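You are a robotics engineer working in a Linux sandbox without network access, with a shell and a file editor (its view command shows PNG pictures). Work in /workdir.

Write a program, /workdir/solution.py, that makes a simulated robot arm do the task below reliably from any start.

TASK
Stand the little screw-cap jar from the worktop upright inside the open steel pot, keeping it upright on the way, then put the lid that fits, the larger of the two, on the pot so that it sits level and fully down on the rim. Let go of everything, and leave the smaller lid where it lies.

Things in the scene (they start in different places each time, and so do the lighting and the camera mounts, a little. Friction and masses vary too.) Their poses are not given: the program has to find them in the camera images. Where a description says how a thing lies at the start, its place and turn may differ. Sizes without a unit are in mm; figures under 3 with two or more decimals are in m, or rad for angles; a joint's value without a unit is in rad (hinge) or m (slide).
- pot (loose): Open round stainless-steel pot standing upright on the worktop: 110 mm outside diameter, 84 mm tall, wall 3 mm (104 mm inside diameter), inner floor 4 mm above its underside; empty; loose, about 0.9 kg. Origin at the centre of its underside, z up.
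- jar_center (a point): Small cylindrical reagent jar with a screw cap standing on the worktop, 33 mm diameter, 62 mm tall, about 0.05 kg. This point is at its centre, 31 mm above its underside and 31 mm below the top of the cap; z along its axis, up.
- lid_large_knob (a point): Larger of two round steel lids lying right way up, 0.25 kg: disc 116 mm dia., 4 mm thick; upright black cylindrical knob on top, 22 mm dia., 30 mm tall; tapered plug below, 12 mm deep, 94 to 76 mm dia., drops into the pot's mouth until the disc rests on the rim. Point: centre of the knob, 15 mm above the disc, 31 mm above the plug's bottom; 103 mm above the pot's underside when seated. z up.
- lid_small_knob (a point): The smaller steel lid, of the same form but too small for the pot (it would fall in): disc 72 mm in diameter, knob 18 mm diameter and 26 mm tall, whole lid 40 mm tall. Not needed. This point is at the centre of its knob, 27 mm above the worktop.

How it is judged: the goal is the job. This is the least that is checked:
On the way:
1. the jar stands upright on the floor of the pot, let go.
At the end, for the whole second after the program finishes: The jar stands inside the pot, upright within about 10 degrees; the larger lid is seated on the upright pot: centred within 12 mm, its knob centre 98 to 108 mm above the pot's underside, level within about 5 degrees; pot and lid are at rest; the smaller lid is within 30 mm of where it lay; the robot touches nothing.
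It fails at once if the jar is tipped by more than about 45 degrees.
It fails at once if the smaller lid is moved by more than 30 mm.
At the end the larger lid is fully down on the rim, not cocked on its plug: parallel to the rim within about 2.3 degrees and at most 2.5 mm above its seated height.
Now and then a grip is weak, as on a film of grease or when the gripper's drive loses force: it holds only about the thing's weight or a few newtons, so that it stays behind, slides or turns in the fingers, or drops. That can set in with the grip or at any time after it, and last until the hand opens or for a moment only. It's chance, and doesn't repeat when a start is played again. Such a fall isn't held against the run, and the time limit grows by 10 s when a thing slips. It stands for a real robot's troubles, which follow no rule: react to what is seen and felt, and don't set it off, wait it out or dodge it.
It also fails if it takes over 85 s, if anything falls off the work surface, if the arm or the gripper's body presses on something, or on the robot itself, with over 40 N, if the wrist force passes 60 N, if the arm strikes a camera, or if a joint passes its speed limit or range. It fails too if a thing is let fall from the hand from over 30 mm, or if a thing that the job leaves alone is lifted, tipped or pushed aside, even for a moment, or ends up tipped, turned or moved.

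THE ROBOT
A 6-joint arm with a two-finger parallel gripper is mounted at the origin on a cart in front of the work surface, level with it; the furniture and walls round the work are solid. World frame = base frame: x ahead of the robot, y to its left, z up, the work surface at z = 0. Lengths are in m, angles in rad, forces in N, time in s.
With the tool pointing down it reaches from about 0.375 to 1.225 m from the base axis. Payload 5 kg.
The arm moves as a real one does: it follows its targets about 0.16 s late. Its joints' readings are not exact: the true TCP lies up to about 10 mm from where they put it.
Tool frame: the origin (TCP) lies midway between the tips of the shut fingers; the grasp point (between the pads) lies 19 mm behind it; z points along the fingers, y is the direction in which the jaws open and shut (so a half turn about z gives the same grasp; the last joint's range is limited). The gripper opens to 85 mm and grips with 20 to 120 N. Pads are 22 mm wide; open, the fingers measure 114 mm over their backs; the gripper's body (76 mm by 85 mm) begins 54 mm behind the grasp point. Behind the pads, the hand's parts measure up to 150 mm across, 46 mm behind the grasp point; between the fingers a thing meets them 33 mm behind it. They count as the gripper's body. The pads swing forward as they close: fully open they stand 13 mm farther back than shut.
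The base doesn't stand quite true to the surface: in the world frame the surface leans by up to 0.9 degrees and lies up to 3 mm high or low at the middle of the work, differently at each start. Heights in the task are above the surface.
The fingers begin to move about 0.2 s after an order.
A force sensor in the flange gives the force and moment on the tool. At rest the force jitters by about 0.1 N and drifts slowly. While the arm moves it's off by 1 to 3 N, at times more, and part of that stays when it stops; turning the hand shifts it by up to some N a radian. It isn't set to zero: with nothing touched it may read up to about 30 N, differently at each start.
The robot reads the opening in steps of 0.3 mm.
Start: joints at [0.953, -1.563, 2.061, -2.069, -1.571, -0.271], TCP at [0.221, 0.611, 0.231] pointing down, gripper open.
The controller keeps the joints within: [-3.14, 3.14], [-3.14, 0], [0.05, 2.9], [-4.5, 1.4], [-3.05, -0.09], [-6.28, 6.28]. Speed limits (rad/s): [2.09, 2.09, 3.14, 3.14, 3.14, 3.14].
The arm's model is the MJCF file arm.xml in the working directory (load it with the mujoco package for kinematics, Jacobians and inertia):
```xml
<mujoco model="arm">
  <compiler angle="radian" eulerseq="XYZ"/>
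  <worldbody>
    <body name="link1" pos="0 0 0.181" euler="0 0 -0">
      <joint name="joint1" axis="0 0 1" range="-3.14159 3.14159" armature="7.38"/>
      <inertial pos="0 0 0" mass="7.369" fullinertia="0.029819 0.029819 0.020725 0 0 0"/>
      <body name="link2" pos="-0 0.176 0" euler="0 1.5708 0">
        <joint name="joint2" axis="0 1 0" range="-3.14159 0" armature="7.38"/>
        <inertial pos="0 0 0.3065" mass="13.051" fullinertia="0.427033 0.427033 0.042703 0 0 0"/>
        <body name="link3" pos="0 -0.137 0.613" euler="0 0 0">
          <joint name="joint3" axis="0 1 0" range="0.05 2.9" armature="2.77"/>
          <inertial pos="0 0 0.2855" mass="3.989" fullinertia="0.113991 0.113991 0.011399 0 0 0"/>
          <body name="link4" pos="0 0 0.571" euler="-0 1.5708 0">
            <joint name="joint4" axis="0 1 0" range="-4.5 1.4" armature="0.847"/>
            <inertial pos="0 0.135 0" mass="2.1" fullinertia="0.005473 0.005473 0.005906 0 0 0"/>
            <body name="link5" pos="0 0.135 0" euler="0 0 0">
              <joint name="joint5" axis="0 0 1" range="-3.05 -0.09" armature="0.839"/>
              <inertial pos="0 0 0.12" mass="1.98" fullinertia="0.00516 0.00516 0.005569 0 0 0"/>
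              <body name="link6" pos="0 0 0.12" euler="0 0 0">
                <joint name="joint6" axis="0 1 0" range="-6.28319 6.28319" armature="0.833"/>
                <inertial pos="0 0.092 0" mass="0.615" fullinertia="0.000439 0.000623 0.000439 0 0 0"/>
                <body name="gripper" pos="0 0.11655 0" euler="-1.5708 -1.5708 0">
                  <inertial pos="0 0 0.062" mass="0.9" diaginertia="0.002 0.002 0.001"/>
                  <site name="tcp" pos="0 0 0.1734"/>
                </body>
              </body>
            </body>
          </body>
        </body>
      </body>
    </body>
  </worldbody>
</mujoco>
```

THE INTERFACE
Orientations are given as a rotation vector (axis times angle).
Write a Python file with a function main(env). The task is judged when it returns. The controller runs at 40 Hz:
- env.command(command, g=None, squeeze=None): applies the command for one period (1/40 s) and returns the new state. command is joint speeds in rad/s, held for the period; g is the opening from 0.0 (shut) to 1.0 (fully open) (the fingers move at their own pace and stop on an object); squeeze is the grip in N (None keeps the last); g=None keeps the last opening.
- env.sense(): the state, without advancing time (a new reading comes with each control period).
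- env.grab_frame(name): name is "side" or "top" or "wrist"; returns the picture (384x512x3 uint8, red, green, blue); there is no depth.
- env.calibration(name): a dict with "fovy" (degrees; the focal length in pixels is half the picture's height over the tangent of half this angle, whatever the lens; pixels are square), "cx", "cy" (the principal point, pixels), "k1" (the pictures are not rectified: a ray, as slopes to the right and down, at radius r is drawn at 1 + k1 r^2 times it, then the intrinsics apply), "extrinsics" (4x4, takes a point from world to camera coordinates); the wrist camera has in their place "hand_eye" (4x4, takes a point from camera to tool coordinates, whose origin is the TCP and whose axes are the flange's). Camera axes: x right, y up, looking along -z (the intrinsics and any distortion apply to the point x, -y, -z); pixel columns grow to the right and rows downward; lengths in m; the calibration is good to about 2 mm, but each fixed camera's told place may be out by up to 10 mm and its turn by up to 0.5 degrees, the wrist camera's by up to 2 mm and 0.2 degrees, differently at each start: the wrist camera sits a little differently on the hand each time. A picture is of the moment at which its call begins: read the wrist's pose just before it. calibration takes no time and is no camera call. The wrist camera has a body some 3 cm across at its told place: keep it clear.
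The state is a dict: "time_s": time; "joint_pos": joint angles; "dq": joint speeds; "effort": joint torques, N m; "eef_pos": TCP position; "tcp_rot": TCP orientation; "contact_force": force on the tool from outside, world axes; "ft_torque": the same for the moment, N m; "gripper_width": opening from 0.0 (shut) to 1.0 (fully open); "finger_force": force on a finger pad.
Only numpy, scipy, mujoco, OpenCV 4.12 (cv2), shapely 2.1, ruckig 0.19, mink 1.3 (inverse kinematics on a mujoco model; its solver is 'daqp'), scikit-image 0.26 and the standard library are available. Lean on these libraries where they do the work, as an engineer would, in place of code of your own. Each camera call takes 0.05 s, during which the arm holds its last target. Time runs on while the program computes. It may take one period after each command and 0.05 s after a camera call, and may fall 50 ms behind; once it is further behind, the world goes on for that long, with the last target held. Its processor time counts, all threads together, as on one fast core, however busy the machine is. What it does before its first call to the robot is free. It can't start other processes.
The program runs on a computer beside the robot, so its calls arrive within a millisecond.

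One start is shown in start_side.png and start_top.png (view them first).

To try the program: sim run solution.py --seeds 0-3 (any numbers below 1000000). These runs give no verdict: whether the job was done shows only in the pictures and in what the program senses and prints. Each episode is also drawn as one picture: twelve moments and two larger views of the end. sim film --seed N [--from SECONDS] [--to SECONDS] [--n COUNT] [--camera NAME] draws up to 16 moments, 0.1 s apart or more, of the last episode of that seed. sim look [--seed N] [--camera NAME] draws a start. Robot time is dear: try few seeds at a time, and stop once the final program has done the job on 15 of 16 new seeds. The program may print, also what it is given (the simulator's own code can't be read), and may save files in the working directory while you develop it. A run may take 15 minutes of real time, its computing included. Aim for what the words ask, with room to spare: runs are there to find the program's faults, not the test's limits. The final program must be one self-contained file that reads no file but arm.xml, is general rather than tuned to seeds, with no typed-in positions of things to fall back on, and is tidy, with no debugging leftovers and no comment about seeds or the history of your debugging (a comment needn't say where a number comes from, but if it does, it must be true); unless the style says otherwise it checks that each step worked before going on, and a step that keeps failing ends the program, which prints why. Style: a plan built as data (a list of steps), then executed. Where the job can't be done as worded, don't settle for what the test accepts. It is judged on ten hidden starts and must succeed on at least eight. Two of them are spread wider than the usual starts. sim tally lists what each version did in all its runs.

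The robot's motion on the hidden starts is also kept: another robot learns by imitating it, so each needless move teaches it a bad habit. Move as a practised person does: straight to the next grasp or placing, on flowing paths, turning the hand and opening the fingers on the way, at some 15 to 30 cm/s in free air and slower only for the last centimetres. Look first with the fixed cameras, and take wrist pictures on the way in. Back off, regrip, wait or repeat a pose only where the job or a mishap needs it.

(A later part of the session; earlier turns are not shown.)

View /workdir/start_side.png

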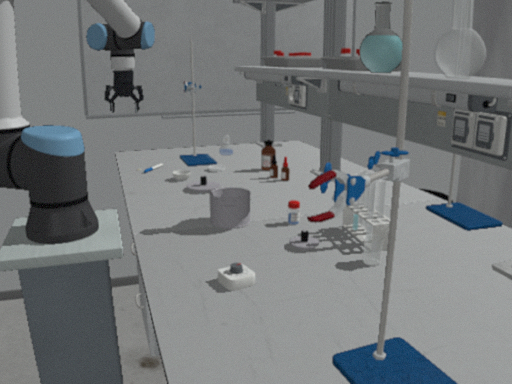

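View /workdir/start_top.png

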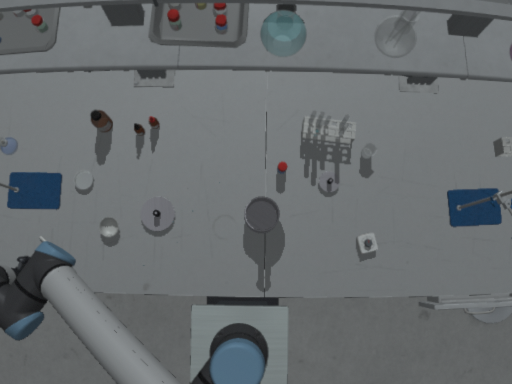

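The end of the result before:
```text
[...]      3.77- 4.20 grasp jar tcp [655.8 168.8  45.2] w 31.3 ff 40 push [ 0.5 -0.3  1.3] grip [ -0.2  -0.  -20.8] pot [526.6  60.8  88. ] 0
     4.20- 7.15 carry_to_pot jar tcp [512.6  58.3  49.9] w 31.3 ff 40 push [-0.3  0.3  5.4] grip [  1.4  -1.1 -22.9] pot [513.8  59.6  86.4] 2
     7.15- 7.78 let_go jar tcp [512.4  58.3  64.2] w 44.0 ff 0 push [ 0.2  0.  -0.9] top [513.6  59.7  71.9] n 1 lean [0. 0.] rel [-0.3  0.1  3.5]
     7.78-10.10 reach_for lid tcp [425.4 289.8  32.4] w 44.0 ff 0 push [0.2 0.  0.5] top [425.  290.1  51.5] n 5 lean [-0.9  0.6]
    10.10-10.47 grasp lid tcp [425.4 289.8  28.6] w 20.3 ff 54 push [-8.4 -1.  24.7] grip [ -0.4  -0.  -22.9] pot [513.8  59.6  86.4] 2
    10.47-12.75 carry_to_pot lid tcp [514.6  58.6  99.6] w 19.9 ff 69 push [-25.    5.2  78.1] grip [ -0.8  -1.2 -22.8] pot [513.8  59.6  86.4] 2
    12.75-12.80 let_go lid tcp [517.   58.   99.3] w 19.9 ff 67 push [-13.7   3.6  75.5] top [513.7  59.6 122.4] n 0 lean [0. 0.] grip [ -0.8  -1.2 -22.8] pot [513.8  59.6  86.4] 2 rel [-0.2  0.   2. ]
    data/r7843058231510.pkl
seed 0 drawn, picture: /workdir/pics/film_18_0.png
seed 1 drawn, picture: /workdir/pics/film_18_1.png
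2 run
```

```bash
cd /workdir; cat > tr.py <<'E'
import pickle,sys,numpy as np
np.set_printoptions(precision=2,suppress=True,linewidth=200)
L=pickle.load(open(sys.argv[1],'rb'))
f0=L['states'][0][0]['contact_force']
for a,b in zip(sys.argv[2::2],sys.argv[3::2]):
  for s,c,g in L['states']:
    if float(a)<=s['time_s']<=float(b): print(f"{s['time_s']:.3f}",s['eef_pos']*1e3,s['contact_force']-f0,f"w{s['gripper_width']*85:.1f} ff{s['finger_force']:.1f}",g and round(g,2))
  print()
E
cat > sg.py <<'E'
import pickle,sys,numpy as np
from scipy.spatial.transform import Rotation as R
np.set_printoptions(precision=1,suppress=True,linewidth=200)
L=pickle.load(open(sys.argv[1],'rb'))
for i,n,g,r,t,c in L['sight']:
    s=L['pics'][i][1];M=R.from_rotvec(s['tcp_rot']).as_matrix()
    print(i,f"{s['time_s']:.2f}",c[0],n,'tcp',s['eef_pos']*1e3,*(('top',r[0]*1e3,'tool',(r[0]-s['eef_pos'])@M*1e3,np.degrees(r[1][:2])) if r else ('None',g*1e3)),round(t*1e3))
E
python3 tr.py data/r7843058231510.pkl 3.7 4.5 6.7 7.6 10.0 10.8 12.2 13; python3 sg.py data/r7843058231510.pkl
```

View /workdir/pics/film_18_1.png

```text
3.700 [655.35 168.78  47.85] [-6.97 -0.54 -0.49] w60.1 ff0.0 0.71
3.725 [655.4  168.79  47.76] [-6.74 -0.26 -0.24] w60.1 ff0.0 0.71
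3.750 [655.43 168.82  47.72] [-6.55 -0.23 -0.17] w60.1 ff0.0 0.71
3.775 [655.49 168.79  47.6 ] [-6.92 -0.2   0.17] w60.1 ff0.0 0.71
3.800 [655.59 168.78  47.43] [-6.76 -0.03 -0.03] w60.1 ff0.0 0.0
3.825 [655.56 168.82  47.14] [-6.95 -0.03 -0.46] w60.1 ff0.0 0.0
3.850 [655.62 168.82  46.81] [-6.86  0.15 -0.19] w60.1 ff0.0 0.0
3.875 [655.58 168.83  46.42] [-7.1   0.33 -0.21] w60.1 ff0.0 0.0
3.900 [655.55 168.81  46.05] [-7.5  -0.05  0.18] w60.1 ff0.0 0.0
3.925 [655.57 168.82  45.81] [-6.96 -0.4   0.18] w60.1 ff0.0 0.0
3.950 [655.54 168.8   45.53] [-7.   -0.34  0.07] w60.1 ff0.0 0.0
3.975 [655.52 168.8   45.35] [-7.22 -0.14  0.22] w60.1 ff0.0 0.0
4.000 [655.51 168.82  45.24] [-7.09 -0.    0.09] w57.6 ff0.0 0.0
4.025 [655.56 168.81  45.19] [-7.68 -0.45  0.14] w54.1 ff0.0 0.0
4.050 [655.53 168.8   45.08] [-7.4  -0.05  0.01] w50.6 ff0.0 0.0
4.075 [655.57 168.79  45.08] [-7.1  -0.11 -0.16] w46.8 ff0.0 0.0
4.100 [655.56 168.79  45.06] [-7.39 -0.07 -0.26] w43.0 ff0.0 0.0
4.125 [655.55 168.82  44.99] [-7.36 -0.26 -0.14] w39.6 ff0.0 0.0
4.150 [655.53 168.79  45.  ] [-6.99 -0.14  0.02] w35.8 ff0.0 0.0
4.175 [655.55 168.79  44.99] [-9.25 -0.83 13.24] w32.0 ff18.5 0.0
4.200 [655.81 168.8   45.22] [-6.55 -0.32  1.28] w31.3 ff39.9 0.0
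4.225 [655.82 168.83  45.22] [-6.83 -0.09  1.94] w31.3 ff40.1 0.0
4.300 [655.82 168.86  45.24] [-7.17 -0.07  2.1 ] w31.3 ff40.1 0.0
4.325 [655.78 168.81  45.24] [-6.84 -0.23  1.56] w31.3 ff40.1 0.0
4.350 [655.7  168.85  45.27] [-7.41 -0.03 -0.28] w31.3 ff39.8 0.0
4.375 [655.6  168.79  45.43] [-7.14 -0.19 -0.99] w31.3 ff39.8 0.0
4.400 [655.47 168.78  45.75] [-7.39 -0.45 -0.94] w31.3 ff39.8 0.0
4.425 [655.39 168.82  46.43] [-7.26 -1.13 -1.17] w31.3 ff39.8 0.0
4.450 [655.4  168.78  47.44] [-7.39 -0.91 -1.56] w31.3 ff39.8 0.0
4.475 [655.27 168.81  48.81] [-7.23 -0.86 -1.55] w31.3 ff39.8 0.0
4.500 [655.23 168.78  50.66] [-6.64 -0.53 -1.  ] w31.3 ff39.8 0.0

6.700 [512.5   58.28  56.62] [-6.89 -0.48  0.48] w31.3 ff39.8 0.0
6.725 [512.6   58.3   56.36] [-6.59 -0.62  0.85] w31.3 ff39.8 0.0
6.750 [512.59  58.28  55.87] [-6.52 -0.2   0.45] w31.3 ff39.8 0.0
6.775 [512.67  58.26  55.28] [-6.77 -0.27  0.51] w31.3 ff39.8 0.0
6.800 [512.68  58.3   54.55] [-6.62 -0.09 -0.44] w31.3 ff39.8 0.0
6.825 [512.66  58.28  53.72] [-6.89  0.09  0.15] w31.3 ff39.8 0.0
6.850 [512.65  58.3   52.95] [-6.8   0.22 -0.4 ] w31.3 ff39.8 0.0
6.875 [512.61  58.27  52.2 ] [-6.62  0.07 -0.33] w31.3 ff39.8 0.0
6.900 [512.56  58.29  51.59] [-6.81 -0.22 -0.78] w31.3 ff39.8 0.0
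6.925 [512.52  58.28  51.15] [-6.67  0.   -0.58] w31.3 ff39.8 0.0
6.950 [512.46  58.31  50.83] [-6.63  0.07 -0.48] w31.3 ff39.8 0.0
6.975 [512.51  58.31  50.71] [-6.79 -0.21 -0.14] w31.3 ff39.8 0.0
7.000 [512.48  58.28  50.63] [-6.38 -0.06 -0.03] w31.3 ff39.8 0.0
7.025 [512.55  58.29  50.69] [-6.69 -0.07  0.29] w31.3 ff39.8 0.0
7.050 [512.56  58.3   50.66] [-6.18 -0.47 -0.1 ] w31.3 ff39.8 0.0
7.075 [512.55  58.32  50.54] [-6.52 -0.22  0.53] w31.3 ff39.8 0.0
7.100 [512.58  58.29  50.4 ] [-6.55 -0.4   0.15] w31.3 ff39.8 0.0
7.125 [512.57  58.27  50.16] [-6.61 -0.24  0.61] w31.3 ff39.8 0.0
7.150 [512.61  58.29  49.94] [-7.04  0.32  5.08] w31.3 ff40.4 0.0
7.175 [512.78  58.26  49.85] [-8.13  1.05 11.82] w31.3 ff41.0 0.52
7.200 [513.    58.22  49.78] [-8.86  0.2  15.08] w31.3 ff41.3 0.52
7.225 [513.17  58.17  49.8 ] [-7.94 -0.18 12.18] w31.3 ff41.1 0.52
7.250 [513.16  58.2   49.83] [-7.91 -0.31  7.91] w31.3 ff40.7 0.52
7.275 [513.11  58.14  49.92] [-6.71 -1.22  4.66] w31.3 ff40.4 0.52
7.300 [513.01  58.18  49.93] [-6.7  -1.    2.74] w31.3 ff40.1 0.52
7.325 [512.96  58.2   49.96] [-6.54 -0.78  2.37] w31.3 ff40.0 0.52
7.350 [512.85  58.21  49.95] [-6.95 -0.99  1.82] w31.3 ff40.0 0.52
7.375 [512.77  58.22  49.93] [-7.15 -0.45  0.49] w33.9 ff0.0 0.52
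7.400 [512.71  58.23  49.95] [-6.79 -0.65  0.58] w37.3 ff0.0 0.52
7.425 [512.65  58.28  49.92] [-7.36 -0.77  0.49] w40.8 ff0.0 0.52
7.450 [512.63  58.3   49.94] [-6.85 -0.68  0.48] w43.4 ff0.0 0.52
7.475 [512.65  58.3   49.94] [-7.05 -0.54  0.7 ] w44.0 ff0.0 0.52
7.500 [512.63  58.29  49.97] [-7.14 -0.4   0.68] w44.0 ff0.0 0.52
7.525 [512.61  58.31  49.99] [-7.25 -0.48  0.13] w44.0 ff0.0 0.52
7.550 [512.54  58.3   50.08] [-7.13 -0.71  0.14] w44.0 ff0.0 0.52
7.575 [512.48  58.29  50.28] [-7.03 -0.71  0.15] w44.0 ff0.0 0.52
7.600 [512.5   58.31  50.75] [-6.85 -0.38 -0.37] w44.0 ff0.0 0.52

10.000 [425.24 289.74  33.09] [-7.16 -0.54 -0.38] w44.0 ff0.0 0.52
10.025 [425.31 289.74  33.03] [-7.34 -0.67 -0.03] w44.0 ff0.0 0.52
10.050 [425.35 289.81  32.97] [-7.06 -0.35  0.56] w44.0 ff0.0 0.52
10.075 [425.38 289.81  32.74] [-6.92 -0.79  0.49] w44.0 ff0.0 0.52
10.100 [425.39 289.83  32.41] [-7.12 -0.53  0.21] w44.0 ff0.0 0.52
10.125 [425.43 289.81  32.02] [-7.04 -0.49  0.97] w44.0 ff0.0 0.0
10.150 [425.47 289.84  31.55] [-6.71 -0.58  0.79] w44.0 ff0.0 0.0
10.175 [425.44 289.84  30.96] [-6.62 -0.48  0.67] w44.0 ff0.0 0.0
10.200 [425.42 289.84  30.44] [-6.28 -0.68  0.46] w44.0 ff0.0 0.0
10.225 [425.39 289.83  29.94] [-6.65 -0.78 -0.14] w44.0 ff0.0 0.0
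10.250 [425.34 289.83  29.54] [-6.75 -0.8  -0.08] w44.0 ff0.0 0.0
10.275 [425.35 289.82  29.23] [-6.76 -0.87 -0.26] w44.0 ff0.0 0.0
10.300 [425.3  289.82  28.96] [-6.67 -0.68  0.  ] w44.0 ff0.0 0.0
10.325 [425.36 289.84  28.85] [-6.75 -0.69  0.29] w41.5 ff0.0 0.0
10.350 [425.33 289.8   28.72] [-7.03 -0.83  0.26] w38.0 ff0.0 0.0
10.375 [425.33 289.81  28.63] [-6.63 -0.42  0.05] w34.5 ff0.0 0.0
10.400 [425.4  289.83  28.61] [-6.6  -0.32  0.14] w30.7 ff0.0 0.0
10.425 [425.33 289.81  28.53] [-6.67 -0.41  0.39] w26.9 ff0.0 0.0
10.450 [425.36 289.83  28.53] [-6.6  -0.29  0.36] w23.4 ff0.0 0.0
10.475 [425.43 289.84  28.55] [-15.11  -1.6   25.01] w20.3 ff53.8 0.0
10.500 [425.66 289.92  28.73] [-8.74 -0.59  8.06] w19.9 ff58.3 0.0
10.575 [425.67 289.91  28.75] [-7.27 -0.14  5.05] w19.9 ff58.4 0.0
10.600 [425.65 289.93  28.75] [-6.11  0.04  3.6 ] w19.9 ff58.5 0.0
10.625 [425.62 289.89  28.83] [-5.76 -0.27 -0.25] w19.9 ff58.6 0.0
10.650 [425.47 289.84  28.94] [-6.69 -0.21 -2.16] w19.9 ff58.7 0.0
10.675 [425.34 289.81  29.31] [-7.04 -0.56 -2.71] w19.9 ff58.7 0.0
10.700 [425.21 289.76  29.91] [-6.9  -0.46 -2.75] w19.9 ff58.7 0.0
10.725 [425.07 289.73  30.88] [-6.74 -0.81 -3.56] w19.9 ff58.7 0.0
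10.750 [425.03 289.71  32.29] [-6.68 -0.37 -3.55] w19.9 ff58.7 0.0
10.775 [424.98 289.7   34.16] [-7.34 -0.3  -3.38] w19.9 ff58.7 0.0
10.800 [424.98 289.7   36.5 ] [-7.17 -0.18 -3.62] w19.9 ff58.7 0.0

12.225 [509.95  71.52 134.44] [-7.06 -1.25 -1.12] w19.9 ff58.7 0.0
12.250 [511.01  68.8  134.51] [-6.35 -1.45 -1.98] w19.9 ff58.7 0.0
12.275 [511.82  66.59 134.46] [-6.82 -0.94 -2.06] w19.9 ff58.7 0.0
12.300 [512.52  64.7  134.39] [-6.51 -0.95 -1.09] w19.9 ff58.7 0.0
12.325 [513.08  63.13 134.26] [-6.31 -1.54 -1.89] w19.9 ff58.7 0.0
12.350 [513.55  61.91 133.98] [-6.47 -1.63 -1.75] w19.9 ff58.8 0.0
12.375 [514.    60.94 133.62] [-7.09 -1.32 -1.68] w19.9 ff58.8 0.0
12.400 [514.3   60.25 132.91] [-6.81 -1.32 -0.84] w19.9 ff58.8 0.0
12.425 [514.54  59.74 131.92] [-7.12 -0.82 -0.3 ] w19.9 ff58.8 0.0
12.450 [514.69  59.38 130.46] [-6.95 -0.73 -0.3 ] w19.9 ff58.8 0.0
12.475 [514.79  59.11 128.67] [-7.09 -0.43 -0.51] w19.9 ff58.8 0.0
12.500 [514.92  58.89 126.57] [-7.25 -0.16 -0.18] w19.9 ff58.8 0.0
12.575 [514.97  58.65 117.87] [-6.75  0.01 -1.95] w19.9 ff58.8 0.0
12.600 [514.93  58.63 114.96] [-7.5  -0.22 -2.39] w19.9 ff58.8 0.0
12.625 [514.85  58.59 112.17] [-6.94  0.04 -1.33] w19.9 ff58.8 0.0
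12.650 [514.83  58.59 109.31] [-6.99 -0.03 -1.22] w19.9 ff58.8 0.0
12.675 [514.81  58.54 106.49] [-6.66  0.05 -1.28] w19.9 ff58.8 0.0
12.700 [514.79  58.57 103.88] [-7.3  -0.44 -1.89] w19.9 ff58.8 0.0
12.725 [514.66  58.55 101.51] [-7.45 -0.95 -2.61] w19.9 ff58.8 0.0
12.750 [514.63  58.57  99.6 ] [-31.86   4.18  77.16] w19.9 ff68.6 0.0
12.775 [515.8   58.33  99.23] [-21.93   3.23  75.13] w19.9 ff67.2 0.52
12.800 [517.01  58.03  99.29] [-20.74   2.99  74.5 ] w19.9 ff67.1 0.52

2 2.08 reach_for sight_jar tcp [478.9 351.4 159. ] None [642. 186.  62.] 4
3 2.42 reach_for sight_jar tcp [547.8 281.8 142.3] top [654.8 171.2  70.1] tool [ 57.8 142.6  72.2] [0. 0.] 11
4 2.75 reach_for sight_jar tcp [610.3 217.5 128.2] top [655.5 168.7  65.7] tool [32.6 58.  62.5] [0. 0.] 4
5 3.10 reach_for sight_jar tcp [651.9 173.4 116. ] top [655.3 168.7  65.1] tool [ 2.7  5.2 51. ] [0. 0.] 8
6 4.22 carry_to_pot sight_jar tcp [655.8 168.8  45.2] top [656.9 170.2  67.6] tool [  1.3  -1.2 -22.3] [0. 0.] 8
7 4.55 carry_to_pot sight_jar tcp [655.2 168.8  55.8] top [656.3 170.1  78. ] tool [  1.2  -1.1 -22.2] [0. 0.] 7
8 4.90 carry_to_pot sight_jar tcp [653.5 166.8 119.4] top [654.4 168.  141.4] tool [  1.2  -1.1 -22. ] [0. 0.] 12
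9 5.25 carry_to_pot sight_jar tcp [610.3 130.  152.6] top [611.4 131.3 175.1] tool [  1.3  -1.  -22.5] [0. 0.] 12
9 5.25 carry_to_pot sight_pot tcp [610.3 130.  152.6] None [526.6  60.8  88. ] 32
10 5.60 carry_to_pot sight_jar tcp [544.3  75.  152.7] top [545.5  76.2 175.4] tool [  1.3  -1.1 -22.8] [0. 0.] 9
10 5.60 carry_to_pot sight_pot tcp [544.3  75.  152.7] top [513.7  59.5  86. ] tool [-32.5  11.   66.6] [0. 0.] 39
11 5.92 carry_to_pot sight_jar tcp [525.8  59.6 146.6] top [526.9  60.9 169.1] tool [  1.3  -1.1 -22.5] [0. 0.] 8
11 5.92 carry_to_pot sight_pot tcp [525.8  59.6 146.6] None [513.7  59.5  86. ] 31
12 6.28 carry_to_pot sight_jar tcp [514.1  58.4  90.3] top [515.3  59.7 113.2] tool [  1.4  -1.1 -22.9] [0. 0.] 4
12 6.28 carry_to_pot sight_pot tcp [514.1  58.4  90.3] top [513.9  59.6  86.5] tool [-0.1 -1.2  3.9] [0. 0.] 36
13 7.78 let_go sight_jar tcp [512.4  58.3  64.2] top [513.6  59.7  71.9] tool [ 1.4 -1.2 -7.8] [0. 0.] 8
14 8.25 reach_for sight_lid tcp [505.2  78.5 120.6] top [425.9 288.   50.7] tool [ -49.2 -218.5   69.8] [-0.5  0.7] 28
15 8.57 reach_for sight_lid tcp [477.4 151.  121.4] top [426.1 288.6  52.1] tool [ -31.5 -143.4   69.3] [-0.3  1.5] 28
16 8.90 reach_for sight_lid tcp [456.4 217.3 121.5] top [426.7 288.9  54.5] tool [-19.3 -75.   67. ] [-0.4  2. ] 24
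17 9.25 reach_for sight_lid tcp [433.2 267.1 120.6] top [425.4 290.   51.9] tool [ -4.5 -23.7  68.7] [-1.1  0.4] 24
18 9.57 reach_for sight_lid tcp [426.6 287.8  81.3] top [424.9 290.3  51.8] tool [-1.3 -2.7 29.5] [-1.   0.3] 24
19 10.50 carry_to_pot sight_lid tcp [425.7 289.9  28.7] top [424.7 291.1  51.7] tool [ -0.8  -1.3 -23. ] [-1.1  0.1] 28
20 10.82 carry_to_pot sight_lid tcp [425.  289.7  39.3] top [424.2 290.8  62.4] tool [ -0.7  -1.2 -23.1] [-1.   0.2] 28
21 11.15 carry_to_pot sight_lid tcp [426.3 288.   97.7] top [425.7 289.  121.3] tool [ -0.4  -1.2 -23.6] [-0.4 -0.1] 20
22 11.50 carry_to_pot sight_lid tcp [444.9 240.2 133.1] top [443.9 241.3 155.9] tool [ -0.9  -1.2 -22.8] [-1.4 -0. ] 24
23 11.82 carry_to_pot sight_lid tcp [476.8 157.8 134.4] top [475.8 158.9 157.2] tool [ -0.8  -1.2 -22.9] [-0.8 -0.1] 23
24 12.15 carry_to_pot sight_lid tcp [505.8  82.5 134.5] top [504.8  83.5 157.2] tool [ -0.9  -1.2 -22.8] [-0.8  0. ] 28
25 12.50 carry_to_pot sight_lid tcp [514.9  58.9 126.6] top [513.9  59.9 149.4] tool [ -0.8  -1.2 -22.8] [-1.1 -0.1] 27
```

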